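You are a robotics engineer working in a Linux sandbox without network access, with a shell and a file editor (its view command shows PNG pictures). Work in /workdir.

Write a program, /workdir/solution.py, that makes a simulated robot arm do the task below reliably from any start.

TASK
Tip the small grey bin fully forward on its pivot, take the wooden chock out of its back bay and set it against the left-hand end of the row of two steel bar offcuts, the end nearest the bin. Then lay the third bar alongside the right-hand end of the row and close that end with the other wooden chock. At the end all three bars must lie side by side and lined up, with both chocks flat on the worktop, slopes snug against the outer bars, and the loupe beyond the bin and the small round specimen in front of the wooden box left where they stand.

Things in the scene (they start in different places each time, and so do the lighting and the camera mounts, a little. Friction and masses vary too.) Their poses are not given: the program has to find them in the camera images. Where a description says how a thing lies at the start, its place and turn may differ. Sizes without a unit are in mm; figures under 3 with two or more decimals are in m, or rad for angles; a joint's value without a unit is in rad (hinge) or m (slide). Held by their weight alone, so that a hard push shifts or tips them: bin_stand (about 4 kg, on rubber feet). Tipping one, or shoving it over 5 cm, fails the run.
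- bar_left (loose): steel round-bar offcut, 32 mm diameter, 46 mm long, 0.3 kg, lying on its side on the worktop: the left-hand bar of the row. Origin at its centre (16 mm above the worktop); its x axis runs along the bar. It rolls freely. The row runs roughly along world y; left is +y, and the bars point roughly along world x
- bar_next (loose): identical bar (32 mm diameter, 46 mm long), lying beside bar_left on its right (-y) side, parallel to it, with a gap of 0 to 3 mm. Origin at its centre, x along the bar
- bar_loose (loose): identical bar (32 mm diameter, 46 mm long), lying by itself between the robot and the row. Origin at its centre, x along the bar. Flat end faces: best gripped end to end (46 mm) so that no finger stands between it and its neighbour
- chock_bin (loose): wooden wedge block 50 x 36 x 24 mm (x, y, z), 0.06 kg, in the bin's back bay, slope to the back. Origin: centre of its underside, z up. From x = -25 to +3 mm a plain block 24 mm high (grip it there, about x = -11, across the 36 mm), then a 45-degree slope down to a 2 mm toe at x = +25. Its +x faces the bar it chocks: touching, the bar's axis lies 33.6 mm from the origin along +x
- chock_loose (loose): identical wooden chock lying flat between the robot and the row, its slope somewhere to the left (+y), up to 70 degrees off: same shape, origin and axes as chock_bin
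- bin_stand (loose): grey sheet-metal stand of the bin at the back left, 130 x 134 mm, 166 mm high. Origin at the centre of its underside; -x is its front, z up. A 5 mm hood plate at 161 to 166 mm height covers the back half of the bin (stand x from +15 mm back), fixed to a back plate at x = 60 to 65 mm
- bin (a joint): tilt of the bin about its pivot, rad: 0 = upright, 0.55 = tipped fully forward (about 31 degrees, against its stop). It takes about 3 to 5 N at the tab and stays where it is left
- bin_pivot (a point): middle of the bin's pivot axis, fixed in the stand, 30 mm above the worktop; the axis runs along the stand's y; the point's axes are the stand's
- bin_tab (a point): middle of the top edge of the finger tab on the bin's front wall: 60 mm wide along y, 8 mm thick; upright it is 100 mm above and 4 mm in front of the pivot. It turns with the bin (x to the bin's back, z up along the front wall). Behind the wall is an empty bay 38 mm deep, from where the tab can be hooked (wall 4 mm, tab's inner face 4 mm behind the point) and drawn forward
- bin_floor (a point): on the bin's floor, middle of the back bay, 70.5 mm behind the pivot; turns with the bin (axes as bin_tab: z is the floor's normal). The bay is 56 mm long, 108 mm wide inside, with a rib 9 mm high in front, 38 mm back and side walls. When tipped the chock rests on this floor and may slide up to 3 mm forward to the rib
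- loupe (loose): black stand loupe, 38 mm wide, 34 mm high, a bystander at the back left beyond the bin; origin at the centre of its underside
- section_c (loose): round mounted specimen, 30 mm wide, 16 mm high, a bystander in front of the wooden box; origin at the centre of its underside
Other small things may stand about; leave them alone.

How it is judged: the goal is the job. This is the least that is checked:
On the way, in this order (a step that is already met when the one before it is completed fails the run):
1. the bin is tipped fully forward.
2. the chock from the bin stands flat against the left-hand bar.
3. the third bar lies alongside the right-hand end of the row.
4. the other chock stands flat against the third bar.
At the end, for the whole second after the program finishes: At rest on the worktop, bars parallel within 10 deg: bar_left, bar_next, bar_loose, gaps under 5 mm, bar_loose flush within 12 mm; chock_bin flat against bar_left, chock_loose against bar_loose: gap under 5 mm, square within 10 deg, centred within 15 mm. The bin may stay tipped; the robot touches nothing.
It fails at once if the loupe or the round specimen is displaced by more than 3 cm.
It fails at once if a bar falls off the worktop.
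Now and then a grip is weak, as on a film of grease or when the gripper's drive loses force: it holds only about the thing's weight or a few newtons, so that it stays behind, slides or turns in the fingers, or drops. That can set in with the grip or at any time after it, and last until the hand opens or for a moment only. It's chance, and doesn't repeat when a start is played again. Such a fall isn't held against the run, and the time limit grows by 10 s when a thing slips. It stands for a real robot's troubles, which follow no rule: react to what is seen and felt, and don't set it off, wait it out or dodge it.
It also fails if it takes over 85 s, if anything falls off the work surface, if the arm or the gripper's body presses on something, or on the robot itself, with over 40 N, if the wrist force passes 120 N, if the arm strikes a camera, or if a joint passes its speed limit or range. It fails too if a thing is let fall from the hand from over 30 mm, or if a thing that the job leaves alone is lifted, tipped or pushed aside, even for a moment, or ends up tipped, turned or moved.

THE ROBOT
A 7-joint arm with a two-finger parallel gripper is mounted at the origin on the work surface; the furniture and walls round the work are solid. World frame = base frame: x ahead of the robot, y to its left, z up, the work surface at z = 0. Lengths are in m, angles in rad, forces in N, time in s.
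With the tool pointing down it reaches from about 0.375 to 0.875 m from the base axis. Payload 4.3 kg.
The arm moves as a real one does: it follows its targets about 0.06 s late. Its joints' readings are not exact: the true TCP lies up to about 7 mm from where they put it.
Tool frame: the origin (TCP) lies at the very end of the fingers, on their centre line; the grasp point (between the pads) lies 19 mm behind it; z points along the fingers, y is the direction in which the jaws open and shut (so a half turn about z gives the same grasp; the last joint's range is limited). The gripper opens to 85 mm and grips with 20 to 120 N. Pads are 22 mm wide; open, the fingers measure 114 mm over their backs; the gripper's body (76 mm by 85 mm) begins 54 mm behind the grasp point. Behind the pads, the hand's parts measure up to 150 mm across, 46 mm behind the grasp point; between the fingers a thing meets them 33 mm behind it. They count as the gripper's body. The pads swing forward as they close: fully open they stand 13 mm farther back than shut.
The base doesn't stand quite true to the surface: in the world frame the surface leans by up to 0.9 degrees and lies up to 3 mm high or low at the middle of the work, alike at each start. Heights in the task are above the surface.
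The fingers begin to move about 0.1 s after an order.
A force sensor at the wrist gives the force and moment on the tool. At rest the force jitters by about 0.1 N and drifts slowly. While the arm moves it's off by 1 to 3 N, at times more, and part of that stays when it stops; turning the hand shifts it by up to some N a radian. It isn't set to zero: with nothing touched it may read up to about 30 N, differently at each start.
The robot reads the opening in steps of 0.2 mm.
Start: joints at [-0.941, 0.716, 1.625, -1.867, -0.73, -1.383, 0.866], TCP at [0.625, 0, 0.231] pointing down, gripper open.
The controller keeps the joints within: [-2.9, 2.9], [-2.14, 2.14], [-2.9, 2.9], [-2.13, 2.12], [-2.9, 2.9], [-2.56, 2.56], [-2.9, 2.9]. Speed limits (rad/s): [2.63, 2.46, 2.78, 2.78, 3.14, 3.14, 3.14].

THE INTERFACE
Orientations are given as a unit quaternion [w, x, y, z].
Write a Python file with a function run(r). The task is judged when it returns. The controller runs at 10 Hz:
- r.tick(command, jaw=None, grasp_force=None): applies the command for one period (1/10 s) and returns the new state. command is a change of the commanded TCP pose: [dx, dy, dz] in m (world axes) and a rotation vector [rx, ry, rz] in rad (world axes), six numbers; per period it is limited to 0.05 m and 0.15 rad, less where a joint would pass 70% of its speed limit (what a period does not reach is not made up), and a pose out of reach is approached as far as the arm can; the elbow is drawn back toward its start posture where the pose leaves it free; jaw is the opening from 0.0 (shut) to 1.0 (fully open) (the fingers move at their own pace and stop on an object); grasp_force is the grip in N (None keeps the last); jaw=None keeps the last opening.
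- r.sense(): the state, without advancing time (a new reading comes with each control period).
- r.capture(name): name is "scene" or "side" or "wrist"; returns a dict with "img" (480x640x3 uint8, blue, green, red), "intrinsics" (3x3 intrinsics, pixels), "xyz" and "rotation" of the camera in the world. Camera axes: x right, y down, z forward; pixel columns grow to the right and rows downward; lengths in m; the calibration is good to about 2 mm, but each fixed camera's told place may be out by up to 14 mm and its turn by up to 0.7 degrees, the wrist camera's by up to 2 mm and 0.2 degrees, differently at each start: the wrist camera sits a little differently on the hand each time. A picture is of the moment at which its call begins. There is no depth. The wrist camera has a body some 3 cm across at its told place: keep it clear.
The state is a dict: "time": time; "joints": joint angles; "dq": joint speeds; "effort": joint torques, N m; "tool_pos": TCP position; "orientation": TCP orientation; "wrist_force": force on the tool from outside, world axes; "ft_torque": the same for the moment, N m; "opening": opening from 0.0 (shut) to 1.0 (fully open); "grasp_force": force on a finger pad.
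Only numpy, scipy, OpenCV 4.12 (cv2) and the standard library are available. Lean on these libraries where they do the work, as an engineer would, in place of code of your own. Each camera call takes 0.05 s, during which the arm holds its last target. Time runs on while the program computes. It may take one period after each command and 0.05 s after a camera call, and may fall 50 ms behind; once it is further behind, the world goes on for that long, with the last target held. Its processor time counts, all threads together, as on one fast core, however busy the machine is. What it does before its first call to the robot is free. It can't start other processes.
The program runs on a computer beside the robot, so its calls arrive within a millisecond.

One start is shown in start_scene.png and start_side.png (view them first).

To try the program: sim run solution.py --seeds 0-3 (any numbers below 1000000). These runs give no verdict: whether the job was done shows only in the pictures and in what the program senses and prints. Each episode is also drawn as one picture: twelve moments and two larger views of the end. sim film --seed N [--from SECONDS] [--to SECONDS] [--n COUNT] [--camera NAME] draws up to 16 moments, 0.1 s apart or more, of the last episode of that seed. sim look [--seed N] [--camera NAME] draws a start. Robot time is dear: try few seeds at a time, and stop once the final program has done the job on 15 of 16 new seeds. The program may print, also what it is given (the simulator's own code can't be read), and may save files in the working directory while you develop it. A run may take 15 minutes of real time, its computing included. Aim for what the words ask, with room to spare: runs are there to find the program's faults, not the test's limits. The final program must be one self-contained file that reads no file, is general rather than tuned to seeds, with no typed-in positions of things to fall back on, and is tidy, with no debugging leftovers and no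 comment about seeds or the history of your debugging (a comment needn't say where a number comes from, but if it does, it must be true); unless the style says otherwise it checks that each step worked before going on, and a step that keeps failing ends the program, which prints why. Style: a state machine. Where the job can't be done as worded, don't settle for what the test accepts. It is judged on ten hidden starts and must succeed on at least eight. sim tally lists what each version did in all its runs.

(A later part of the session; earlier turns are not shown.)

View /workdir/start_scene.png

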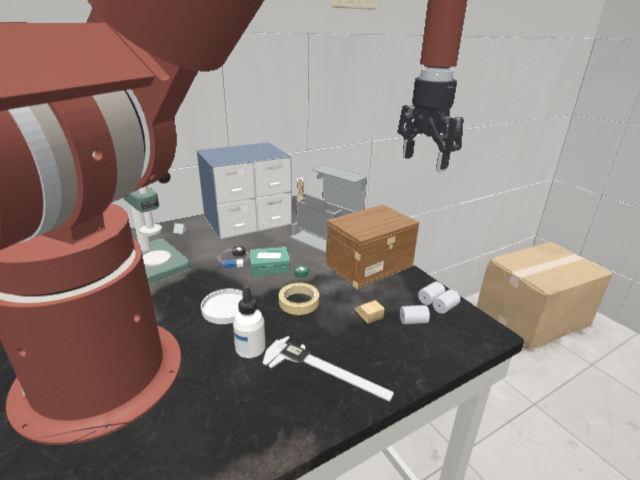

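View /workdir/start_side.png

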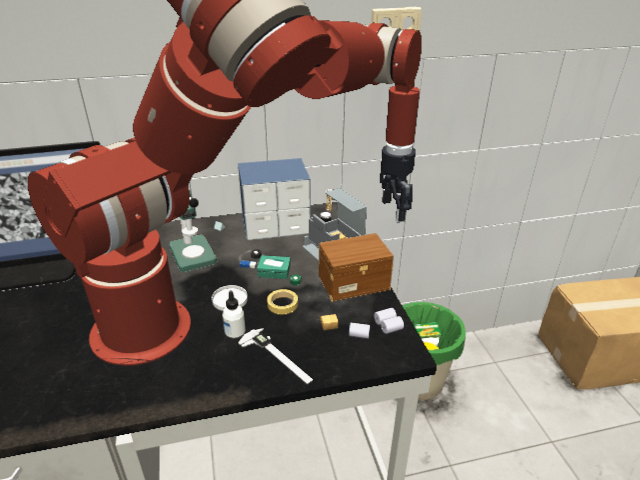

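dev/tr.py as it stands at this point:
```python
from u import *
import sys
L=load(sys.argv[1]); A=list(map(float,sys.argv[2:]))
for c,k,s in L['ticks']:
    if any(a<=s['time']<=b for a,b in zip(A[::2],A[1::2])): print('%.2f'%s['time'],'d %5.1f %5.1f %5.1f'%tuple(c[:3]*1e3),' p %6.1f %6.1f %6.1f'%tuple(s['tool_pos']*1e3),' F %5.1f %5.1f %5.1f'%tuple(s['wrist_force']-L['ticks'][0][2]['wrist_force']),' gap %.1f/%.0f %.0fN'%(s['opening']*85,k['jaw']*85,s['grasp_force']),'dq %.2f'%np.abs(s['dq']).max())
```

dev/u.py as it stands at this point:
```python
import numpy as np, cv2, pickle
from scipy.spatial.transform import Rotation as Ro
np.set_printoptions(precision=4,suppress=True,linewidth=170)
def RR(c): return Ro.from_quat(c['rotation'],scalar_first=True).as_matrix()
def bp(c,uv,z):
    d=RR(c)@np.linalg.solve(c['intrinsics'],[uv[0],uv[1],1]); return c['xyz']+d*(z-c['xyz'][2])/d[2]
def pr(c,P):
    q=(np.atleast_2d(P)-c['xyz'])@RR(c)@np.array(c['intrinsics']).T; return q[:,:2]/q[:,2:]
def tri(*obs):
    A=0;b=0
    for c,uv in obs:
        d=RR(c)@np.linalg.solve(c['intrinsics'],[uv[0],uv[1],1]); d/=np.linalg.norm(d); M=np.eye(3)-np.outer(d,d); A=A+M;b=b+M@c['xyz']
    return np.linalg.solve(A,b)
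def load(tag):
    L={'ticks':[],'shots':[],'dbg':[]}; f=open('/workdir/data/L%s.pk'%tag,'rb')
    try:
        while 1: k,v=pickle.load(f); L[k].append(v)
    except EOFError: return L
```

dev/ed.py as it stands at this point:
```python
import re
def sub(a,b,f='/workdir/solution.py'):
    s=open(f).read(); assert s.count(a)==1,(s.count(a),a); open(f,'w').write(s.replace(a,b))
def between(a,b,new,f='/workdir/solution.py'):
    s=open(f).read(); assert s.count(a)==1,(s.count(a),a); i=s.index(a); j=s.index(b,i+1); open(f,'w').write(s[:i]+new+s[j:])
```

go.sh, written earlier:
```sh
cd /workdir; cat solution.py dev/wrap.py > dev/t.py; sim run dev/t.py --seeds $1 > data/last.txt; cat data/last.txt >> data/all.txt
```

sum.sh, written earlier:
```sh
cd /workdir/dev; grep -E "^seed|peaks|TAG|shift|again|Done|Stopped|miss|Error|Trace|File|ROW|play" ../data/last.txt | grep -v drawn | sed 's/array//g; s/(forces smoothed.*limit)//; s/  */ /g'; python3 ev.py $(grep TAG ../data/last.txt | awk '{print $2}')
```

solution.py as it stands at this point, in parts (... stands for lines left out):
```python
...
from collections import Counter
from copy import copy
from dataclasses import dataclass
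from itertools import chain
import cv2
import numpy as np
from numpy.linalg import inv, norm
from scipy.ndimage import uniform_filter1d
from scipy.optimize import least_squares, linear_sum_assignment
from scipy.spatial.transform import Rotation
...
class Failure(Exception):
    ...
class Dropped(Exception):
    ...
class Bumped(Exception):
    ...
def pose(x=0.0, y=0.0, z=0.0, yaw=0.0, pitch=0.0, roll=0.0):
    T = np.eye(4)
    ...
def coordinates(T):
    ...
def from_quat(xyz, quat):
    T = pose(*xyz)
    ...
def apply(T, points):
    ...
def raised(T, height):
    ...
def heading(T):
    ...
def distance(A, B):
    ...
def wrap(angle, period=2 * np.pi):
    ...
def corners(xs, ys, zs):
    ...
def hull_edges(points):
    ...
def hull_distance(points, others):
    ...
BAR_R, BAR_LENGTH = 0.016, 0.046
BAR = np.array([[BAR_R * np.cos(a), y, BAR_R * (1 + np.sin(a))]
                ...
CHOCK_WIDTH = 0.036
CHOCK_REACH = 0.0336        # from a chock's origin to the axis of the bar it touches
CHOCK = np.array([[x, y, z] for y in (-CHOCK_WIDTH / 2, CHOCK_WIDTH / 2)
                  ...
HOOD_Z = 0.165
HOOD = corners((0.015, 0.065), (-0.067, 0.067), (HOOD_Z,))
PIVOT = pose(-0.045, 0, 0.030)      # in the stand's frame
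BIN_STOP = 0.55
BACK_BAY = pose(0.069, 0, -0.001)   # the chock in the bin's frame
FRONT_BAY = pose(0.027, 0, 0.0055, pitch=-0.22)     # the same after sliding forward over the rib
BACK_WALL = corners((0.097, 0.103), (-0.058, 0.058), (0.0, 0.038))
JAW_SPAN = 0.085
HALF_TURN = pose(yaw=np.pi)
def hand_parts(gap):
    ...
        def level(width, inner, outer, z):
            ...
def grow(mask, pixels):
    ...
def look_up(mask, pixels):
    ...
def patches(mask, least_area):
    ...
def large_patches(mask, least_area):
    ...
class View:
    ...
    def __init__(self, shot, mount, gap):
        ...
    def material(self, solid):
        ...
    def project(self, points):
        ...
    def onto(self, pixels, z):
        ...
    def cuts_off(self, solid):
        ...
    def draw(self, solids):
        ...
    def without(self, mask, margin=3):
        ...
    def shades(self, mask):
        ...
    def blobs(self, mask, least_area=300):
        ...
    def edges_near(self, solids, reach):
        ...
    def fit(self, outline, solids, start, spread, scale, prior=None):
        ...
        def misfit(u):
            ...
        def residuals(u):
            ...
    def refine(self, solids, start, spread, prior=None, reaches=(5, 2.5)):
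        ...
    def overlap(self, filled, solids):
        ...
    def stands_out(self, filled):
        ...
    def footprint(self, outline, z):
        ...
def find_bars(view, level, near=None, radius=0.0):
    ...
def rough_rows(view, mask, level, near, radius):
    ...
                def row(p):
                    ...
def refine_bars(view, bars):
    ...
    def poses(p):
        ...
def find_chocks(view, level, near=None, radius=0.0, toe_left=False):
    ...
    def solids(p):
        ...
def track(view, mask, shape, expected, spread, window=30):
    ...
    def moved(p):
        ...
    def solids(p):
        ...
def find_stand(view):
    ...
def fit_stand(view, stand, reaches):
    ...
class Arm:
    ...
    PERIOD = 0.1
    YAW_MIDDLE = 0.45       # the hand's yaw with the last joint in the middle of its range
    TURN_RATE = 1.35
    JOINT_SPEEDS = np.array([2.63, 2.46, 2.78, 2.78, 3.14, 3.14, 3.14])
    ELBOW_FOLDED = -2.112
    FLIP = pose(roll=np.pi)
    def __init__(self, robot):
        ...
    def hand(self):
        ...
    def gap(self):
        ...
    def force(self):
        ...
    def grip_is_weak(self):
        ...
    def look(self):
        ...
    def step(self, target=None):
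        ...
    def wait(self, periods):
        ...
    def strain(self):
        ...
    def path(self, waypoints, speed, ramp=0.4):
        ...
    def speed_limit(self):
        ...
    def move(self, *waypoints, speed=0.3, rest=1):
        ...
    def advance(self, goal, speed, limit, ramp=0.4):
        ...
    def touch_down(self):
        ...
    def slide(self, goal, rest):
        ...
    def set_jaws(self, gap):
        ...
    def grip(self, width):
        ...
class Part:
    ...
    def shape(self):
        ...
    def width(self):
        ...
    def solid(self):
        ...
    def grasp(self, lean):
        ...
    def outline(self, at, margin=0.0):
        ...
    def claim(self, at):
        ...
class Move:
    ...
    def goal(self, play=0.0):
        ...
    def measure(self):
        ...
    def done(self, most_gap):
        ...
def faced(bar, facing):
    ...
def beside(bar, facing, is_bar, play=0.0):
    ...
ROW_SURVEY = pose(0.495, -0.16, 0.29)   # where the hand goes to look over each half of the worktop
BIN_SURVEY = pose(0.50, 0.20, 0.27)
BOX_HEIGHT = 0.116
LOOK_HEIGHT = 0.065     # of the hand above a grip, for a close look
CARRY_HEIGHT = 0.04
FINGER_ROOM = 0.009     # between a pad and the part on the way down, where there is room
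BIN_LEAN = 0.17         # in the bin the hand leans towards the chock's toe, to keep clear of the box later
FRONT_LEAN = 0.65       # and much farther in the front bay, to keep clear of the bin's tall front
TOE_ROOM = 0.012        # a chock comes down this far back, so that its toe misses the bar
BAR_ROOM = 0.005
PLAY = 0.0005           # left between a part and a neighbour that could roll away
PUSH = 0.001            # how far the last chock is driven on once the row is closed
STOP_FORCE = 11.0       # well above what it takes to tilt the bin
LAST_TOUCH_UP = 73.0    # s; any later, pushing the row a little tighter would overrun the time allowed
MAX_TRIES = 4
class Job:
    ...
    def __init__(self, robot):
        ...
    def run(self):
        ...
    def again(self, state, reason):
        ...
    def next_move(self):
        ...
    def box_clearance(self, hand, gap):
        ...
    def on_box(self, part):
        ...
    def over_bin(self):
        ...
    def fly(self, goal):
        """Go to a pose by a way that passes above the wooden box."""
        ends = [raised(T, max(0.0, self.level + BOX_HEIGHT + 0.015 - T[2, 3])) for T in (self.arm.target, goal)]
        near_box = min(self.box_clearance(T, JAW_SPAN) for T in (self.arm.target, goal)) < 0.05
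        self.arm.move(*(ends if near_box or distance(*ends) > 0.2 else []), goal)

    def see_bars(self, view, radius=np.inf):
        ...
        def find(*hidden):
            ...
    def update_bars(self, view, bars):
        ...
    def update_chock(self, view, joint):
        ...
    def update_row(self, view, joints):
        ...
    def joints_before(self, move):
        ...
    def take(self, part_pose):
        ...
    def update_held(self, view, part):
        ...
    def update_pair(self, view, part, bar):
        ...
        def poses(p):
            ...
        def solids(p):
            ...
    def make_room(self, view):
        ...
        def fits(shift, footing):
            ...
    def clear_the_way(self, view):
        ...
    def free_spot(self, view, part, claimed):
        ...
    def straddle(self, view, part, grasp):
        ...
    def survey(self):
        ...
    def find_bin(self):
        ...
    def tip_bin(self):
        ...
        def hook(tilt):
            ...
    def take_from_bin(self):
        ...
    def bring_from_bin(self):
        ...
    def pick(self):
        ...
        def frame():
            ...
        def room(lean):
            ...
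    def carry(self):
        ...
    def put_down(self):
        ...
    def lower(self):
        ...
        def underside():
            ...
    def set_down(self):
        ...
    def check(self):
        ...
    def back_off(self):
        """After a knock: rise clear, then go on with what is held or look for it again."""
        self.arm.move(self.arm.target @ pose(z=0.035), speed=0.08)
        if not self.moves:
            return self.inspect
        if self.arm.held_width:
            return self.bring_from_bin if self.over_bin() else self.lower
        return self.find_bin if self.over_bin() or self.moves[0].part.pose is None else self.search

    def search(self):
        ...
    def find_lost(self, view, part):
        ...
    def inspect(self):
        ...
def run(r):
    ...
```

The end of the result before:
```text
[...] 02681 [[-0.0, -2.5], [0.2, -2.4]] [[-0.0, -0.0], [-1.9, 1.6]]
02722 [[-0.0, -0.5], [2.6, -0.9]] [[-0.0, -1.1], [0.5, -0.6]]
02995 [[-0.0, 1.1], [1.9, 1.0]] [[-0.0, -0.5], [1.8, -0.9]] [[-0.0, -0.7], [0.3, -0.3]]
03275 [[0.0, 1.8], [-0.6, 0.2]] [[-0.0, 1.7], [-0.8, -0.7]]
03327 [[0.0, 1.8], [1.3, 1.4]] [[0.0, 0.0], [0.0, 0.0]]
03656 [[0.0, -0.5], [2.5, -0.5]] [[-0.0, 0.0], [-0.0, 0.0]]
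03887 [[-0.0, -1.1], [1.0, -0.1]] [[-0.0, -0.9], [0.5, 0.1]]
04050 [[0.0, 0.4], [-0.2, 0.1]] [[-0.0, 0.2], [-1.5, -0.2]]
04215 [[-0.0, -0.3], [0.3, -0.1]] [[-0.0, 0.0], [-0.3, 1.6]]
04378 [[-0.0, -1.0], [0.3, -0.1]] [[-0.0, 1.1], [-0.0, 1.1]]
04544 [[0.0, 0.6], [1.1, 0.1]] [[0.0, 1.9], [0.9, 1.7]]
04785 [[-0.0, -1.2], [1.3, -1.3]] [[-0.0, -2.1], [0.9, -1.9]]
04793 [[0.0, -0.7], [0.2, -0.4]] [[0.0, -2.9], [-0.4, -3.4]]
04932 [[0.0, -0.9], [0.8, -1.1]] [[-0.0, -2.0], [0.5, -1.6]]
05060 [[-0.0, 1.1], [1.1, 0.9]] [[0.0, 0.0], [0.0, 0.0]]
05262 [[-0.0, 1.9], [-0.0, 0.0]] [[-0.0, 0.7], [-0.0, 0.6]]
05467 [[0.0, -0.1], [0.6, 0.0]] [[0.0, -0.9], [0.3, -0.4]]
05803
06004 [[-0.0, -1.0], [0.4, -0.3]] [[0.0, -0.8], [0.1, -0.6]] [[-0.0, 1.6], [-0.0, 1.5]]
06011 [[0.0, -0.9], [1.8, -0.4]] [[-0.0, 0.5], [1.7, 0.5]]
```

```bash
cd /workdir && bash dev/go.sh 321,338; bash dev/sum.sh; grep ROW data/last.txt | tail -2
```

```text
seed 321: ran (77.29 s, 0.59 s of it while the program computed)
 peaks : {'wrist_N': 48.28, 'joint_speed': 0.64}
 TAG 01988
 the hand ran into something; trying again
 Done: gaps of 0.4, 0.5, 0.0, 0.8 mm.
seed 338: ran (74.0 s, 0.55 s of it while the program computed)
 peaks : {'wrist_N': 54.09, 'joint_speed': 0.62}
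 TAG 02611
 Done: gaps of 0.4, 0.3, 0.0, 1.0 mm.
01988 F: 1.7:31 10.8:42 10.9:46 11.0:46 17.3:32 17.4:52 17.5:43 17.6:36 67.8:33 67.9:32 68.0:32 
   grip: 8.6:1N/40.8 8.7:27N/35.3 11.1:0N/43.9 17.3:31N/45.3 20.1:0N/53.9 24.8:30N/45.3 28.3:0N/53.9 40.5:32N/35.1 49.5:0N/43.9 56.7:30N/45.3 63.0:0N/53.9 67.8:28N/35.3 73.9:0N/43.9 
02611 F: 8.4:41 8.5:41 14.8:33 14.9:56 
   grip: 6.2:27N/35.3 8.6:0N/43.9 14.8:31N/45.3 15.2:22N/45.5 15.4:34N/45.1 17.5:0N/53.9 22.2:30N/45.3 24.6:20N/45.5 24.9:32N/45.3 25.6:0N/53.9 37.2:32N/35.1 46.0:0N/43.9 53.4:31N/45.3 59.6:0N/53.9 64.9:27N/35.3 67.0:6N/35.7 67.2:35N/35.1 70.7:0N/43.9 
    ROW [('next ', array([0.8, 0.6, 0. ])), ('third', array([ 0.2, -0.4,  4.1])), ('loose', array([ 1. ,  1. , -3.2]))]
    ROW [('next ', array([0.4, 0.4, 5.7])), ("bin's", array([0.3, 0.3, 4.8])), ('third', array([-0.3, -0.4,  0.7])), ('loose', array([ 1. ,  1. , -6.5]))]
```

```bash
cd /workdir/dev; sed -n 1,22p ../data/last.txt; python3 tr.py 01988 1.0 3.2 16.4 17.9; python3 tr.py 02611 14 15.3; sim film --seed 321 --from 1.2 --to 2.6 --n 8 --camera side
```

```text
seed 321: ran (77.29 s, 0.59 s of it while the program computed)
  peaks (forces smoothed over 0.04 s; joint_speed as a share of its limit): {'wrist_N': 48.28, 'joint_speed': 0.64}
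  printed:
    TAG 01988
      0.1 s  survey
           1 refine 0.99 [-0.001   0.0002 -0.0007  0.0012]
           1 refine 1.0 [-0.0013 -0.0005  0.0005 -0.0021  0.0003  0.0001  0.0177]
           1 refine 1.0 [ 0.4493 -0.1821 -0.0007  0.6823]
           1 refine 0.48 [ 0.4402 -0.1802  0.001   2.2432]
      1.3 s  pick
             the hand ran into something; trying again
      1.8 s  back_off
      2.7 s  search
           2 refine 0.26 [ 0.0005  0.0019  0.004  -0.0023 -0.0002 -0.0025 -0.0007 -0.0008  0.0015 -0.0017]
           2 refine 0.8 [-0.0019  0.0005 -0.      0.0162]
           2 refine 1.0 [ 0.0011 -0.0009  0.0003  0.0066  0.      0.      0.0217]
           2 refine 0.28 [ 0.0006  0.0016  0.0033 -0.0019 -0.0002 -0.0024  0.0009 -0.0002  0.0018 -0.0001]
           2 refine 0.39 [ 0.0002 -0.0009  0.0007  0.0048  0.001  -0.0003  0.0187]
           2 refine 1.0 [ 0.452  -0.1815 -0.0001  0.6873]
           2 refine 0.03 [ 0.4502 -0.1807 -0.001   2.2764]
           2 refine 0.74 [ 0.4488 -0.1841  0.0008  3.8244]
           2 refine 0.72 [ 0.0015 -0.0003  0.0001  0.0132]
1.00 d  -9.8 -12.1   4.5  p  507.3 -148.0  287.3  F  -0.7   0.0   0.2  gap 85.1/85 0N dq 0.58
1.10 d  -5.3  -6.5   2.4  p  500.0 -158.1  290.9  F  -1.2   0.1  -0.5  gap 85.1/85 0N dq 0.30
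1.20 d  -0.4  -0.5   0.2  p  496.3 -162.5  292.1  F  -1.2   0.1   0.1  gap 85.1/85 0N dq 0.02
1.30 d   0.0   0.0   0.0  p  496.3 -161.5  291.9  F  -0.5  -0.1  -0.4  gap 85.1/85 0N dq 0.06
1.52 d  -1.8  -0.9  -7.2  p  494.9 -158.7  289.3  F  -0.2  -0.0   1.3  gap 85.1/54 0N dq 0.14
1.62 d  -3.6  -1.9 -14.4  p  491.6 -159.9  279.5  F  -1.0  -0.0   1.1  gap 72.9/54 0N dq 0.33
1.73 d  -1.4  -0.8  -5.8  p  488.9 -160.4  263.9  F -28.2   6.8 -11.9  gap 58.8/54 0N dq 0.84
1.82 d   3.4   3.7  16.9  p  487.2 -161.6  262.2  F  -1.4  -1.2  -1.4  gap 53.9/54 0N dq 0.59
1.93 d   0.0   0.0   2.0  p  484.7 -162.2  275.4  F  -2.1  -1.7   1.1  gap 53.9/54 0N dq 0.24
2.02 d   0.0   0.0   4.0  p  493.3 -156.8  284.8  F   0.4   1.6   0.8  gap 53.9/54 0N dq 0.22
2.12 d   0.0   0.0   6.0  p  493.5 -156.5  288.1  F  -0.4   0.2  -0.3  gap 53.9/54 0N dq 0.14
2.23 d   0.0   0.0   8.0  p  489.9 -159.1  292.4  F  -0.0  -0.1  -0.9  gap 53.9/54 0N dq 0.16
2.33 d   0.0   0.0   6.8  p  490.7 -160.4  301.0  F  -0.3  -0.0  -0.2  gap 53.9/54 0N dq 0.18
2.42 d   0.0   0.0   4.8  p  492.8 -160.2  309.5  F  -0.8  -0.3  -0.1  gap 53.9/54 0N dq 0.13
2.52 d   0.0   0.0   2.8  p  492.9 -159.8  314.0  F  -0.7   0.0   0.4  gap 53.9/54 0N dq 0.06
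2.62 d   0.0   0.0   0.6  p  492.1 -160.0  315.1  F  -0.4   0.1  -0.1  gap 53.9/54 0N dq 0.01
2.73 d   0.0   0.0   0.0  p  491.9 -160.0  315.1  F  -0.5   0.4  -0.1  gap 53.9/54 0N dq 0.00
2.83 d   0.0   0.0   0.0  p  491.9 -160.0  315.1  F  -0.5   0.4   0.0  gap 53.9/54 0N dq 0.00
2.92 d  -5.1  -1.7  -5.2  p  491.3 -160.9  314.9  F  -0.4   0.3   0.2  gap 53.9/85 0N dq 0.10
3.02 d -10.2  -3.3 -10.5  p  487.2 -162.1  309.4  F   0.5   0.3   0.1  gap 66.9/85 0N dq 0.38
3.12 d  -4.1  -1.3  -4.2  p  476.0 -164.6  298.3  F  -0.6   1.3  -1.1  gap 80.4/85 0N dq 0.34
16.49 d   0.0   0.0  -4.7  p  526.7 -110.1   19.6  F  -0.5   0.8  -0.4  gap 63.9/64 0N dq 0.10
16.59 d   0.0   0.0  -3.7  p  526.6 -110.1   15.3  F  -1.1   0.1   0.7  gap 63.9/64 0N dq 0.08
16.69 d   0.0   0.0  -2.7  p  527.1 -110.1   12.7  F  -0.9   0.3   0.1  gap 63.9/64 0N dq 0.07
16.79 d   0.0   0.0  -1.7  p  527.5 -110.2   11.1  F  -1.2   0.2  -0.0  gap 63.9/64 0N dq 0.06
16.89 d   0.0   0.0  -0.6  p  527.6 -110.2   10.0  F  -1.1   0.2  -0.3  gap 63.9/64 0N dq 0.05
16.99 d  -0.0  -0.0   0.0  p  527.5 -110.2    9.7  F  -0.9   0.3  -0.0  gap 63.9/64 0N dq 0.04
17.09 d   0.0   0.0   0.0  p  527.3 -110.1    9.4  F  -0.7   0.0  -0.1  gap 63.9/0 0N dq 0.04
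17.19 d   0.0   0.0   0.0  p  527.1 -110.1    9.1  F  -7.1   2.8   9.2  gap 51.0/0 5N dq 0.03
17.29 d   0.0   0.0   0.0  p  527.2 -110.1    9.0  F  -6.6   4.3  31.2  gap 45.3/0 31N dq 0.03
17.39 d   0.0   0.0   0.0  p  527.2 -110.1    8.9  F -10.5   5.2  50.5  gap 45.3/0 33N dq 0.03
17.49 d   0.0   0.0   0.0  p  527.2 -110.1    9.0  F  -8.8   4.1  41.7  gap 45.3/0 32N dq 0.03
17.59 d  -0.3  -0.8   0.4  p  527.2 -110.2    9.0  F  -6.7   7.4  34.4  gap 45.3/0 32N dq 0.03
17.69 d  -0.6  -1.6   0.8  p  527.1 -110.5    9.1  F   0.1   2.3   4.9  gap 45.3/0 28N dq 0.05
17.79 d  -0.9  -2.3   1.2  p  526.3 -112.4    9.5  F  -0.7  -0.2  -3.3  gap 45.3/0 29N dq 0.07
17.89 d  -1.4  -3.5   1.3  p  525.5 -115.5   10.9  F  -1.4   0.9  -2.9  gap 45.3/0 29N dq 0.09
14.02 d   0.0   0.0  -4.7  p  543.5  -97.2   18.3  F  -0.6  -0.3  -1.0  gap 63.9/64 0N dq 0.11
14.12 d   0.0   0.0  -3.7  p  543.5  -97.1   14.1  F  -0.9  -1.1  -0.9  gap 63.9/64 0N dq 0.10
14.22 d   0.0   0.0  -2.7  p  544.0  -97.1   11.5  F  -0.8  -0.3  -0.5  gap 63.9/64 0N dq 0.08
14.32 d   0.0   0.0  -1.7  p  544.4  -97.2    9.8  F  -0.5  -1.0  -0.4  gap 63.9/64 0N dq 0.07
14.42 d   0.0   0.0  -0.6  p  544.4  -97.3    8.8  F  -0.5  -0.8  -0.9  gap 63.9/64 0N dq 0.06
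14.52 d   0.0   0.0  -0.0  p  544.3  -97.2    8.5  F  -0.6  -0.8  -0.5  gap 63.9/64 0N dq 0.05
14.62 d   0.0   0.0   0.0  p  544.3  -97.1    8.2  F  -0.5  -1.2  -0.6  gap 63.9/0 0N dq 0.04
14.72 d   0.0   0.0   0.0  p  544.3  -97.0    8.0  F  -0.5  -0.8  -0.8  gap 51.0/0 0N dq 0.04
14.82 d   0.0   0.0   0.0  p  544.4  -97.0    7.9  F  -9.2   2.4  32.1  gap 45.3/0 31N dq 0.04
14.92 d   0.0   0.0   0.0  p  544.4  -97.1    7.8  F -12.8   3.7  54.1  gap 45.3/0 34N dq 0.03
15.02 d   0.0   0.0   0.0  p  544.4  -97.0    7.6  F   1.0  -1.0   2.1  gap 45.3/0 30N dq 0.03
15.12 d  -0.1  -0.8   0.4  p  544.4  -97.0    7.4  F   0.4  -0.0   1.9  gap 45.3/0 30N dq 0.03
15.22 d  -0.1  -1.7   0.8  p  544.5  -97.6    7.5  F  -0.7  -0.3  -2.3  gap 45.5/0 22N dq 0.06
picture: /workdir/dev/pics/part_2_321.png
```

```bash
cd /workdir/dev; python3 - <<'E'
from u import *
import glob
L=load('01988')
for c,k,s in L['ticks']:
    if 1.4<s['time']<2.1: print(round(s['time'],2),s['joints'],s['dq'],s['effort'].round(0))
for f in sorted(glob.glob('../data/L*.pk')):
    T=load(f[-8:-3])['ticks']; F0=T[0][2]['wrist_force']
    print(f[-8:-3],[(round(s['time'],1),round(np.linalg.norm(s['wrist_force']-F0)),round(s['joints'][3],2)) for c,k,s in T if s['tool_pos'][2]>.03 and s['tool_pos'][1]<.1 and np.linalg.norm(s['wrist_force']-F0)>10])
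E
```

View /workdir/dev/pics/part_2_321.png

```text
1.52 [-1.5937  0.5247  2.0275 -2.0752 -0.4807 -1.3452  0.5988] [ 0.0215  0.0691 -0.033  -0.1148 -0.0113  0.0085 -0.1403] [ 24.  28.  -8. -29. -12.   7.  -1.]
1.62 [-1.5907  0.5355  2.0197 -2.097  -0.4923 -1.3302  0.5748] [ 0.0424  0.1463 -0.1402 -0.3246 -0.2265  0.3103 -0.3272] [ 32.   9. -22. -34. -15.  10.  -1.]
1.73 [-1.5868  0.5337  1.9891 -2.1273 -0.4983 -1.2823  0.5148] [ 0.0261 -0.3415 -0.5553 -0.0061  0.1411  0.7934 -0.8444] [  24. -601.  -98.   55.   31.   17.   -1.]
1.82 [-1.5862  0.4777  1.934  -2.12   -0.4542 -1.2356  0.4798] [-0.0154 -0.5944 -0.2854  0.1687  0.4624 -0.0911  0.0417] [-39.  15. 150.  93.   1. -22.   1.]
1.93 [-1.5897  0.4352  1.9379 -2.0974 -0.4269 -1.2602  0.4866] [-0.0423 -0.2094  0.239   0.2092  0.0437 -0.1754  0.0008] [-31. 207.  63.  27.  -9.   3.   1.]
2.02 [-1.5954  0.4307  1.9635 -2.0839 -0.4266 -1.2644  0.4866] [-0.0783  0.0516  0.2158  0.0747  0.0005 -0.0086  0.0012] [-44.  39.  -3.  33.   4.  -8.  -0.]
01896 []
01988 [(1.7, 31, np.float64(-2.13))]
02514 []
02611 [(61.5, 10, np.float64(-2.12))]
02639 []
02681 []
02722 []
02995 []
03275 []
03327 []
03656 []
03887 []
04050 []
04215 []
04378 []
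04544 [(20.4, 27, np.float64(-2.04)), (20.5, 27, np.float64(-2.04)), (20.6, 27, np.float64(-2.04))]
04785 []
04793 []
04932 []
05060 []
05262 []
05467 []
05803 []
06004 []
06011 []
```

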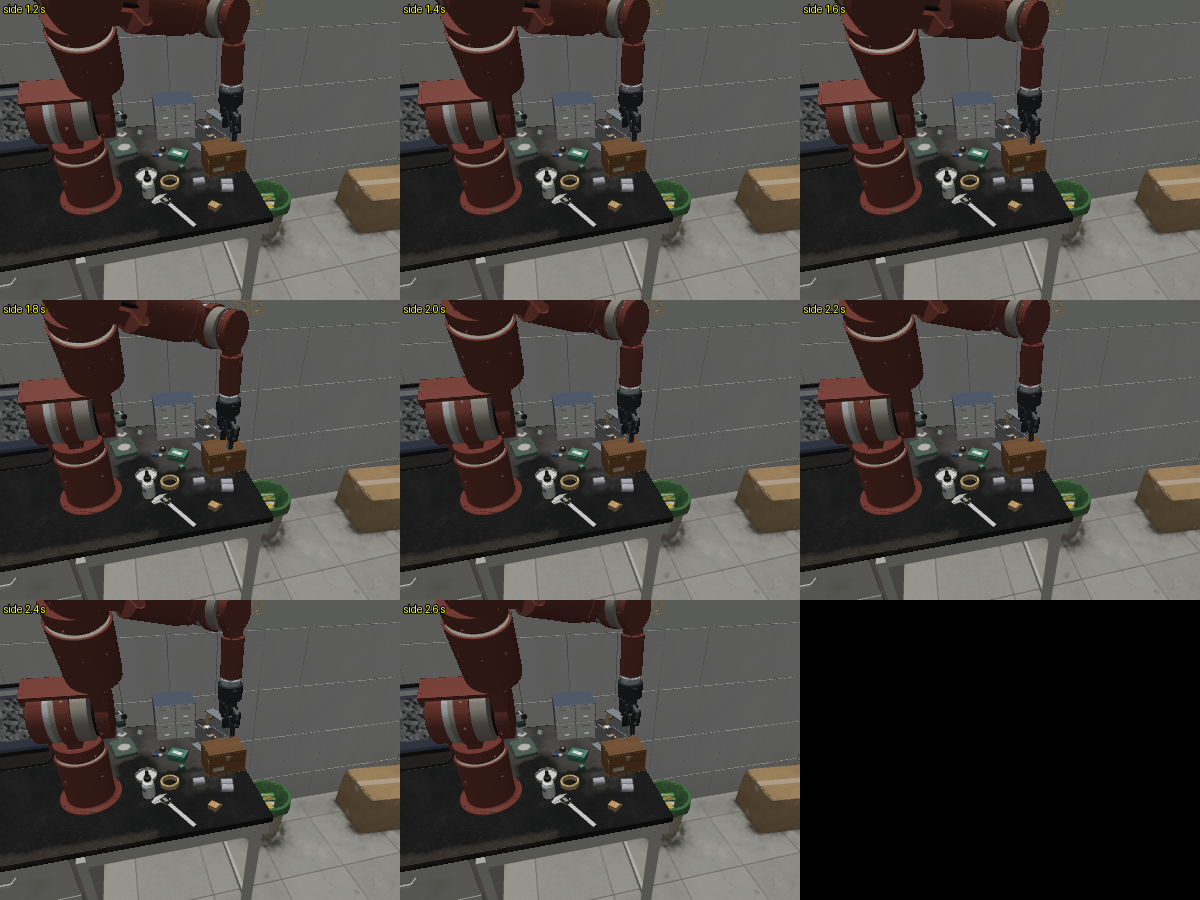

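```bash
cd /workdir/dev && python3 - <<'E'
from ed import *
sub('''        if self.arm.held_width:
            return self.bring_from_bin if self.over_bin() else self.lower
        return self.find_bin if self.over_bin() or self.moves[0].part.pose is None else self.search
''','''        if not self.arm.held_width:
            return self.find_bin if self.over_bin() or self.moves[0].part.pose is None else self.search
        if self.over_bin():
            return self.bring_from_bin
        self.fly(raised(self.moves[0].goal(TOE_ROOM) @ inv(self.in_hand), CARRY_HEIGHT))
        return self.lower
''')
sub("self.level + BOX_HEIGHT + 0.015 - T[2, 3]","self.level + BOX_HEIGHT + 0.02 - T[2, 3]")
E
cd ..; awk 'length>116{print FNR": "length}' solution.py; sed -n '/^def find_bars/,/^def find_stand/p;/    def make_room/,$p' solution.py
```

```text
def find_bars(view, level, near=None, radius=0.0):
    """Poses of the bars that lie in the picture, singly or side by side."""
    found = []
    for mask in view.shades(view.pale):
        rest = view.without(view.draw([apply(T, BAR) for T in found]))
        found += [T for bars in rough_rows(rest, mask, level, near, radius) for T in refine_bars(rest, bars)]
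    return [T for T in found if not view.cuts_off(apply(T, BAR))]


def rough_rows(view, mask, level, near, radius):
    """Rough poses of the bars that the patches of a mask could be, grouped into rows."""
    rows = []
    for outline, filled in view.blobs(mask):
        centre, sides, angle = view.footprint(outline, level + BAR_R)
        if not (0.025 < min(sides) < 0.075 and 0.038 < max(sides) < 0.125):
            continue
        if near is not None and norm(centre - near[:2, 3]) > radius:
            continue
        if not view.stands_out(filled):
            continue
        trials = []
        for yaw, across, length in ((angle, *sides), (angle + np.pi / 2, *sides[::-1])):
            if not 0.036 < length < 0.075:
                continue
            for count in {max(1, int(across / 0.033 + slack)) for slack in (0.1, 0.5)}:
                offsets = 0.033 * (np.arange(count) - (count - 1) / 2)
                bars = [BAR + (x, 0, 0) for x in offsets]

                def row(p):
                    frame = pose(p[0], p[1], level, p[2])
                    return [apply(frame, bar) for bar in bars]

                p, _ = view.fit(outline, row, [*centre, yaw], [0.01, 0.01, 0.3], 4.0)
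                trials.append((view.overlap(filled, row(p)), pose(p[0], p[1], level, p[2]), offsets))
        score, frame, offsets = max(trials, key=lambda t: t[0], default=(0, None, None))
        if score > 0.75:
            bars = [frame @ pose(x) for x in offsets]
            adjoining = [r for r in rows if any(distance(A, B) < 0.04 for A in r for B in bars)]
            rows = [r for r in rows if not any(r is a for a in adjoining)] + [sum(adjoining, bars)]
    return rows


def refine_bars(view, bars):
    """Rough poses of bars that lie side by side, corrected by the picture's edges."""
    def poses(p):
        return [T @ pose(dx, dy, p[0], turn) for T, (dx, dy, turn) in zip(bars, p[1:].reshape(-1, 3))]

    p, share = view.refine(lambda p: [apply(T, BAR) for T in poses(p)], np.zeros(1 + 3 * len(bars)),
                           [0.002] + [0.003, 0.005, 0.05] * len(bars))
    return poses(p) if share > 0.6 else []


def find_chocks(view, level, near=None, radius=0.0, toe_left=False):
    """Poses of the chocks that stand flat in the picture."""
    def solids(p):
        return [apply(pose(*p), CHOCK)]

    found = []
    for outline, filled in chain(*map(view.blobs, view.shades(view.wood))):
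        centre, sides, angle = view.footprint(outline, level + 0.012)
        if not (0.022 < min(sides) < 0.06 and 0.034 < max(sides) < 0.075):
            continue
        if near is not None and norm(centre - near[:2, 3]) > radius:
            continue
        if any(norm(centre - T[:2, 3]) < 0.025 for T in found):
            continue
        trials = []
        for yaw in angle + np.arange(4) * np.pi / 2:
            if toe_left and np.sin(yaw) < 0:
                continue
            p, _ = view.fit(outline, solids, [*centre, level, yaw], [0.01, 0.01, 0.001, 0.5], 3.0)
            if view.overlap(filled, solids(p)) > 0.6:
                p, share = view.refine(solids, p, [0.005, 0.005, 0.002, 0.1])
                trials.append((share * view.overlap(filled, solids(p)) ** 0.5, p))
        score, p = max(trials, key=lambda t: t[0], default=(0, None))
        if score > 0.6:
            found.append(pose(*p))
    return found


def track(view, mask, shape, expected, spread, window=30):
    """Pose of a thing that should be near the expected pose, or None. spread: as for pose()."""
    free = np.flatnonzero(spread)
    spread = np.asarray(spread)[free]

    def moved(p):
        change = np.zeros(6)
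        change[free] = p
        return expected @ pose(*change)

    def solids(p):
        return [apply(moved(p), shape)]

    zero = np.zeros(len(free))
    mask = mask & grow(view.draw(solids(zero)), window)
    blobs = list(chain(*map(view.blobs, view.shades(mask))))
    if not blobs:
        return None
    outline, filled = max(blobs, key=lambda blob: view.overlap(blob[1], solids(zero)))
    best = (0.55, None)
    for start in (zero, view.fit(outline, solids, zero, spread, 4.0)[0]):
        p, share = view.refine(solids, start, spread, zero)
        score = share * view.overlap(filled, solids(p)) ** 0.5
        if score > best[0]:
            best = (score, moved(p))
        if score > 0.9:
            break
    return best[1]


def find_stand(view):
    def make_room(self, view):
        """Moves that shift the row, if the box leaves the hand no room or the last chock would overhang."""
        floor = large_patches(view.bright, 8000)
        left, right = (faced(bar.pose, 1) for bar in self.bars[:2])

        def fits(shift, footing):
            """footing: the share of the last chock's length and width that must be on the worktop."""
            first = beside(left @ pose(shift), -1, False, TOE_ROOM)
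            last = beside(beside(right @ pose(shift), 1, True), 1, False)
            room = self.box_clearance(first @ self.chocks[0].grasp(BIN_LEAN), CHOCK_WIDTH + FINGER_ROOM)
            return room > 0.01 and not (view.draw([apply(last, CHOCK * (footing, footing, 0))]) & floor).any()

        if fits(0, 0.7):
            return []
        shifts = sorted(np.arange(-24.5, 25) * 0.002, key=abs)
        shift = next((s for footing in (1.15, 0.5) for s in shifts if fits(s, footing)), None)
        if shift is None:
            raise Failure("there is no room for the row and both chocks")
        facing = int(np.sign(shift))
        leader, follower = self.bars[:2][::facing]
        spot = faced(leader.pose, facing) @ pose(abs(shift) + 0.008)
        return [Move(leader, facing, spot=spot), Move(follower, facing, leader)]

    def clear_the_way(self, view):
        """Moves that set a loose part aside, if it lies where the fingers must go before its own turn."""
        seen = {part: part.pose for part in self.bars + self.chocks}
        asides, claimed = [], np.zeros_like(view.hidden)
        for move in self.moves:
            part = move.part
            if part in (self.bars[2], self.chocks[1]) and (view.draw([part.outline(part.pose)]) & claimed).any():
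                part.pose = self.free_spot(view, part, claimed)
                asides.append(Move(part, 1, spot=part.pose))
            claimed |= view.draw([part.claim(T) for T in (part.pose, move.goal()) if T is not None])
            part.pose = move.goal()
        for part, T in seen.items():
            part.pose = T
        return asides

    def free_spot(self, view, part, claimed):
        """The nearest pose for a part that is off the claimed ground and clear of other things."""
        things = view.bright | view.green | view.box | (view.wood & (view.img[..., 1] > 120))
        things = grow(large_patches(things & ~grow(view.draw([part.solid]), 8), 150), 7)
        steps = np.arange(-10, 11) * 0.005
        for shift in sorted(corners(steps, steps, (0,)), key=norm):
            spot = pose(*shift) @ (faced(part.pose, 1) if part.is_bar else part.pose)
            if not ((view.draw([part.outline(spot, 0.008)]) & claimed).any()
                    or (view.draw([part.claim(spot)]) & things).any()
                    or self.box_clearance(spot @ part.grasp(-0.3), part.width + 2 * FINGER_ROOM) < 0.012):
                return spot
        raise Failure(f"the {part.name} is in the way, and there is no room to set it aside")

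    def straddle(self, view, part, grasp):
        """Room for each pad beside the part: less on a side where something else stands close."""
        things = large_patches(view.pale | view.wood | view.green, 150) & ~large_patches(view.bright, 30000)
        rows, columns = np.nonzero((things & ~view.hidden & ~grow(view.draw([part.solid]), 8))[::3, ::3])
        x, y, _ = apply(inv(grasp), view.onto(3 * np.c_[columns, rows], part.pose[2, 3] + 0.016)).T
        free = [np.min(side * y[(abs(x) < 0.014) & (side * y > 0)], initial=1.0) - part.width / 2
                for side in (1, -1)]
        return np.clip((np.array(free) - 0.008) / 2, 0.004, FINGER_ROOM)

    # -- states

    def survey(self):
        """Find the bars, the loose chock, the wooden box and the worktop's edge; plan the moves."""
        aside = [(0, 0), (0.02, -0.04), (-0.015, 0.04), (0.02, 0.06)][sum(self.troubles.values()) % 4]
        self.arm.move(pose(*aside) @ ROW_SURVEY)
        view = self.arm.look()
        bars, chocks = find_bars(view, self.level), find_chocks(view, self.level, toe_left=True)
        if len(bars) != 3 or len(chocks) != 1:
            return self.again(self.survey, "three bars and one chock were not found")
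        self.level = np.mean([T[2, 3] for T in bars + chocks])
        loose, *row = sorted(bars, key=lambda T: T[0, 3])
        row.sort(key=lambda T: -T[1, 3])
        for part, T in zip((*self.bars, self.chocks[1]), (*row, loose, *chocks)):
            part.pose = T
        box = max(patches(grow(view.box, 1) & ~view.hidden, 3000), key=cv2.contourArea, default=None)
        if box is not None:
            self.box = view.onto(box[::2, 0], self.level)[:, :2]
        self.joints[0].measure()
        self.moves[:0] = self.make_room(view)
        self.moves[:0] = self.clear_the_way(view)
        return self.next_move()

    def find_bin(self):
        reason = "the bin's stand was not found"
        self.arm.jaw = 0.0
        here = self.arm.target
        self.arm.move(raised(here, max(0, 0.17 - here[2, 3])), pose(0.02 * self.troubles[reason]) @ BIN_SURVEY)
        self.stand = find_stand(self.arm.look())
        return self.again(self.find_bin, reason) if self.stand is None else self.tip_bin

    def tip_bin(self):
        """Hook the shut fingers behind the tab and draw it along its arc until the stop is felt."""
        arm, pivot = self.arm, self.stand @ PIVOT

        def hook(tilt):
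            return pivot @ pose(pitch=-tilt) @ pose(z=0.088, pitch=tilt) @ pose(0.011)

        arm.set_jaws(0.0)
        arm.move(raised(hook(-0.12), 0.026), speed=0.2)
        if arm.advance(hook(-0.12), 0.06, 10):
            arm.move(raised(arm.target, 0.05))
            return self.again(self.find_bin, "the fingers did not get behind the tab")
        rest, stopped = arm.force, False
        for tilt in np.r_[np.linspace(-0.08, BIN_STOP - 0.09, 12), BIN_STOP + np.arange(-0.07, 0.12, 0.008)]:
            arm.step(hook(tilt))
            stopped = (arm.force - rest) @ (pivot @ pose(pitch=-tilt))[:3, 0] > STOP_FORCE
            if stopped:
                break
        tip = apply(inv(pivot) @ arm.hand, (-0.011, 0, 0))
        tilt = np.arctan2(-tip[0], tip[2])
        clear = arm.target @ pose(0.006, 0, 0.003)
        arm.step(clear)
        if not stopped or abs(tilt - BIN_STOP) > 0.08:
            arm.move(raised(clear, 0.06), speed=0.1)
            return self.again(self.find_bin, "the bin's stop was not felt")
        return self.take_from_bin

    def take_from_bin(self):
        arm, chock = self.arm, self.chocks[0]
        opening = CHOCK_WIDTH + 0.015
        arm.move(self.stand @ pose(-0.045, 0, 0.16, pitch=-0.28), speed=0.15)
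        arm.jaw = opening
        view = arm.look()
        stand = fit_stand(view, self.stand, (10, 5, 2.5))
        self.stand = self.stand if stand is None else stand
        tipped = self.stand @ PIVOT @ pose(pitch=-BIN_STOP)
        view = view.without(view.draw([apply(self.stand, HOOD), apply(tipped, BACK_WALL)]))
        found = track(view, view.wood, CHOCK, tipped @ BACK_BAY, [0.002, 0.02, 0.001, 0.1, 0, 0], 60)
        grip, up = chock.grasp(BIN_LEAN), tipped[:3, 2]
        if found is None and chock.pose is not None:
            found = track(view, view.wood, CHOCK, tipped @ FRONT_BAY, [0.004, 0.02, 0.002, 0.1, 0.05, 0], 60)
            grip, up = pose(0.012) @ chock.grasp(FRONT_LEAN), self.stand[:3, 2]
        if found is None:
            return self.again(self.find_bin if chock.pose is None else self.search,
                              "the chock was not found in the tipped bin")
        grasp = found @ grip
        arm.move(pose(*0.03 * up) @ grasp, speed=0.12)
        if not arm.advance(grasp, 0.04, 10) and arm.grip(CHOCK_WIDTH):
            self.take(found)
            arm.move(pose(*0.025 * up) @ grasp, speed=0.1, rest=0)
            if not arm.grip_is_weak:
                return self.bring_from_bin
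            arm.advance(pose(*0.002 * up) @ grasp, 0.04, 4)
        arm.set_jaws(opening)
        return self.again(self.take_from_bin, "the chock in the bin was not gripped firmly")

    def bring_from_bin(self):
        """Out under the hood, then low over the wooden box to the row."""
        arm, chock = self.arm, self.chocks[0]
        askew = abs(coordinates(self.in_hand)[4]) > (BIN_LEAN + FRONT_LEAN) / 2
        up = (self.stand @ pose(pitch=0 if askew else -BIN_STOP))[:3, 2]
        arm.move(pose(*0.045 * up) @ arm.target, self.stand @ pose(-0.045, 0, 0.15, pitch=-0.2),
                 speed=0.12, rest=0)
        self.update_held(arm.look(), chock)
        chock.pose = self.moves[0].goal(TOE_ROOM)
        hover = chock.pose @ inv(self.in_hand)
        arm.move(raised(hover, BOX_HEIGHT + 0.02), raised(hover, CARRY_HEIGHT + 0.005), rest=2)
        return self.put_down if askew else self.lower

    def pick(self):
        """Look at the part from close above, then grip it."""
        arm, move = self.arm, self.moves[0]
        part, opening = move.part, move.part.width + 2 * FINGER_ROOM

        def frame():
            return faced(part.pose, move.facing) if part.is_bar else part.pose

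        def room(lean):
            places = [move.goal(TOE_ROOM)] + ([] if self.on_box(part) else [frame()])
            return min(0.012, *(self.box_clearance(T @ part.grasp(lean), opening) for T in places))

        lean = max((0, 0.15, -0.15, 0.3, -0.3, 0.45, -0.45), key=room)
        arm.jaw = opening
        self.fly(raised(frame() @ part.grasp(lean), LOOK_HEIGHT))
        view = arm.look()
        if not self.on_box(part):
            view = view.without(large_patches(view.box, 3000), 2)
        planned = frame()
        if part.is_bar:
            seen = part in self.update_bars(view, self.bars)
        elif move.neighbour and distance(part.pose, move.goal()) < 0.015:
            seen = bool(self.update_row(view, [move]))
        else:
            found = find_chocks(view, self.level + BOX_HEIGHT * self.on_box(part), part.pose, 0.03)
            seen, part.pose = bool(found), found[0] if found else part.pose
        if not seen or abs(heading(inv(planned) @ frame())) > 0.3:
            return self.again(self.search, f"the {part.name} was not where it had been seen")
        grasp = frame() @ part.grasp(lean)
        left, right = self.straddle(view, part, grasp)
        grasp, arm.jaw = grasp @ pose(y=(left - right) / 2), part.width + left + right
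        arm.move(raised(grasp, 0.04), speed=0.08, rest=0)
        if arm.advance(grasp, 0.06 if min(left, right) > 0.006 else 0.02, 10, ramp=0.6):
            arm.move(raised(arm.hand, 0.004), speed=0.05)       # a finger has met something: grip higher
        if arm.hand[2, 3] > grasp[2, 3] + 0.01 or not arm.grip(part.width):
            arm.set_jaws(part.width + left + right)
            arm.move(raised(grasp, LOOK_HEIGHT), speed=0.1)
            return self.again(self.pick, f"the {part.name} was not gripped")
        self.take(frame())
        return self.carry

    def carry(self):
        arm, move = self.arm, self.moves[0]
        start, goal = arm.target, move.goal(BAR_ROOM if move.part.is_bar else TOE_ROOM) @ inv(self.in_hand)
        nearby = (0.06, 0.015 if move.neighbour else 0.06, 0.02, 0.2)
        if np.all(np.abs(coordinates(inv(goal) @ start)[:4]) < nearby):
            arm.move(raised(start, 0.004), raised(goal, start[2, 3] + 0.004 - goal[2, 3]), speed=0.05)
            return self.set_down
        arm.move(raised(start, CARRY_HEIGHT), speed=0.15, rest=0)
        shift = self.update_held(arm.look(), move.part)
        if arm.grip_is_weak or (shift or 0) > 0.007:
            return self.again(self.put_down, f"the {move.part.name} is slipping")
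        if self.on_box(move.part):
            way = [raised(goal, BOX_HEIGHT + 0.02)]
        elif self.box_clearance(start, arm.gap) < 0.04:
            away = start[:2, 3] - self.box[norm(self.box - start[:2, 3], axis=1).argmin()]
            way = [pose(*0.04 * away / norm(away)) @ arm.target]
        else:
            way = []
        arm.move(*way, raised(goal, CARRY_HEIGHT), speed=0.22, rest=2)
        return self.lower

    def put_down(self):
        """Lower a badly held part to the surface below it, to grip it afresh."""
        arm, part = self.arm, self.moves[0].part
        height = apply(arm.target @ self.in_hand, part.shape)[:, 2].min() - part.pose[2, 3]
        arm.move(raised(arm.target, 0.005 - height), speed=0.05, rest=0)
        arm.touch_down()
        arm.set_jaws(part.width + 2 * FINGER_ROOM)
        return self.pick

    def lower(self):
        """Hovering over the goal: see how the part sits in the hand and where its neighbour lies."""
        arm, move = self.arm, self.moves[0]
        part, view = move.part, arm.look()

        def underside():
            return apply(view.hand @ self.in_hand, part.shape)[:, 2].min()

        expected = underside()
        self.update_held(view, part)
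        doubt = max(0.0, underside() - expected)
        view = view.without(view.draw([apply(view.hand @ self.in_hand, part.shape)]), 6)
        lying = [bar for bar in self.bars if bar is not part]
        if move.neighbour and move.neighbour not in self.update_bars(view, lying):
            arm.move(raised(arm.target, 0.02), speed=0.1, rest=2)
            return self.again(self.lower, f"the {move.neighbour.name} was not seen")
        hand = move.goal(BAR_ROOM if part.is_bar else TOE_ROOM) @ inv(self.in_hand)
        arm.move(raised(hand, 0.034), raised(hand, 0.005 + doubt), speed=0.06, rest=0)
        return self.set_down

    def set_down(self):
        """Feel for the worktop, slide the part up to its neighbour and let go."""
        arm, move = self.arm, self.moves[0]
        part = move.part
        rest = arm.touch_down()
        if move.neighbour:
            self.update_pair(arm.look(), part, move.neighbour)
            play = 2 * PLAY if part.is_bar else PLAY
            if move is self.joints[3]:      # the last chock closes up the whole row against the first
                play = -max(0.0, sum(joint.gap for joint in self.joints[:3])) - PUSH
                for joint in self.joints[:3]:
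                    joint.gap = 0.0
            arm.slide(move.goal(play) @ inv(self.in_hand), rest)
            if play < 0:
                for bar in self.bars:
                    bar.pose = faced(bar.pose, 1) @ pose(-play)
        part.pose = arm.hand @ self.in_hand
        move.gap = move.offset = move.turn = 0.0
        arm.set_jaws(part.width + 0.008)
        arm.move(raised(arm.target, 0.025), speed=0.1, rest=0)
        arm.jaw = part.width + 2 * FINGER_ROOM
        arm.move(raised(arm.target, LOOK_HEIGHT - 0.025), speed=0.2)
        return self.check

    def check(self):
        """See that the part lies where it should."""
        move = self.moves[0]
        if move not in self.update_row(self.arm.look(), self.joints_before(move) + [move]):
            return self.again(self.search, f"the {move.part.name} was not seen where it was set down")
        if not move.done(0.004 if move.neighbour else 0.007):
            return self.again(self.pick, f"the {move.part.name} is not in its place")
        self.moves.pop(0)
        return self.next_move()

    def back_off(self):
        """After a knock: rise clear, then go on with what is held or look for it again."""
        self.arm.move(self.arm.target @ pose(z=0.035), speed=0.08)
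        if not self.moves:
            return self.inspect
        if not self.arm.held_width:
            return self.find_bin if self.over_bin() or self.moves[0].part.pose is None else self.search
        if self.over_bin():
            return self.bring_from_bin
        self.fly(raised(self.moves[0].goal(TOE_ROOM) @ inv(self.in_hand), CARRY_HEIGHT))
        return self.lower

    def search(self):
        """Find a part that was lost, from above where it was last known and then from farther off."""
        arm, part = self.arm, self.moves[0].part
        clear = HOOD_Z + 0.02 if self.over_bin() else BOX_HEIGHT + 0.02
        arm.move(raised(arm.target, max(0.0, clear - arm.target[2, 3])), speed=0.2, rest=0)
        arm.jaw = JAW_SPAN
        above = pose(*part.pose[:2, 3], 0.24, heading(arm.target)) @ pose(-0.03)
        for spot in (above, ROW_SURVEY, pose(-0.04, 0.15) @ ROW_SURVEY):
            arm.move(spot)
            view = arm.look()
            if self.find_lost(view, part):
                earlier = self.update_row(view, self.joints_before(self.moves[0]))
                self.moves[:0] = [joint for joint in earlier if not joint.done(0.008)]
                return self.pick
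        raise Failure(f"the {part.name} was not found lying flat where it could be gripped")

    def find_lost(self, view, part):
        """Look for the part, and measure the bars anew, since its fall may have moved them."""
        found = self.see_bars(view)
        costs = [[min(distance(bar.pose, T), 0.1) * (0.2 if bar is part else 1) for T in found]
                 for bar in self.bars]
        matched = []
        for i, j in zip(*linear_sum_assignment(costs)):
            if len(found) >= 3 or distance(self.bars[i].pose, found[j]) < 0.02:
                self.bars[i].pose = found[j]
                matched.append(self.bars[i])
        if part.is_bar:
            return part in matched
        other = self.chocks[part is self.chocks[0]]
        view = view.without(view.draw([bar.solid for bar in matched]))
        for level in (self.level, self.level + BOX_HEIGHT):
            for T in find_chocks(view, level):
                if other.pose is None or distance(T, other.pose) > 0.025:
                    part.pose = T
                    return True
        return False

    def inspect(self):
        """Look over the finished row, and mend whatever is out of place."""
        reason = "the finished row was not fully seen"
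        self.arm.jaw = JAW_SPAN
        self.fly(faced(self.bars[1].pose, 1) @ pose(-0.035, 0, 0.15 + 0.02 * self.troubles[reason]))
        if len(self.update_row(self.arm.look(), self.joints)) < len(self.joints):
            return self.again(self.inspect, reason)
        self.moves = [joint for joint in self.joints if not joint.done(0.008)]
        most_gap = 0.003 if self.arm.state["time"] < LAST_TOUCH_UP else 0.0045
        if not self.moves and all(joint.done(most_gap) for joint in self.joints):
            print("Done: gaps of", ", ".join(f"{max(0, joint.gap) * 1000:.1f}" for joint in self.joints), "mm.")
            return None
        if self.joints[3] not in self.moves:
            self.moves.append(self.joints[3])
        return self.again(self.pick, "the row is not closed")


def run(r):
    try:
        Job(r).run()
    except Failure as reason:
        print(f"Stopped: {reason}.")
```

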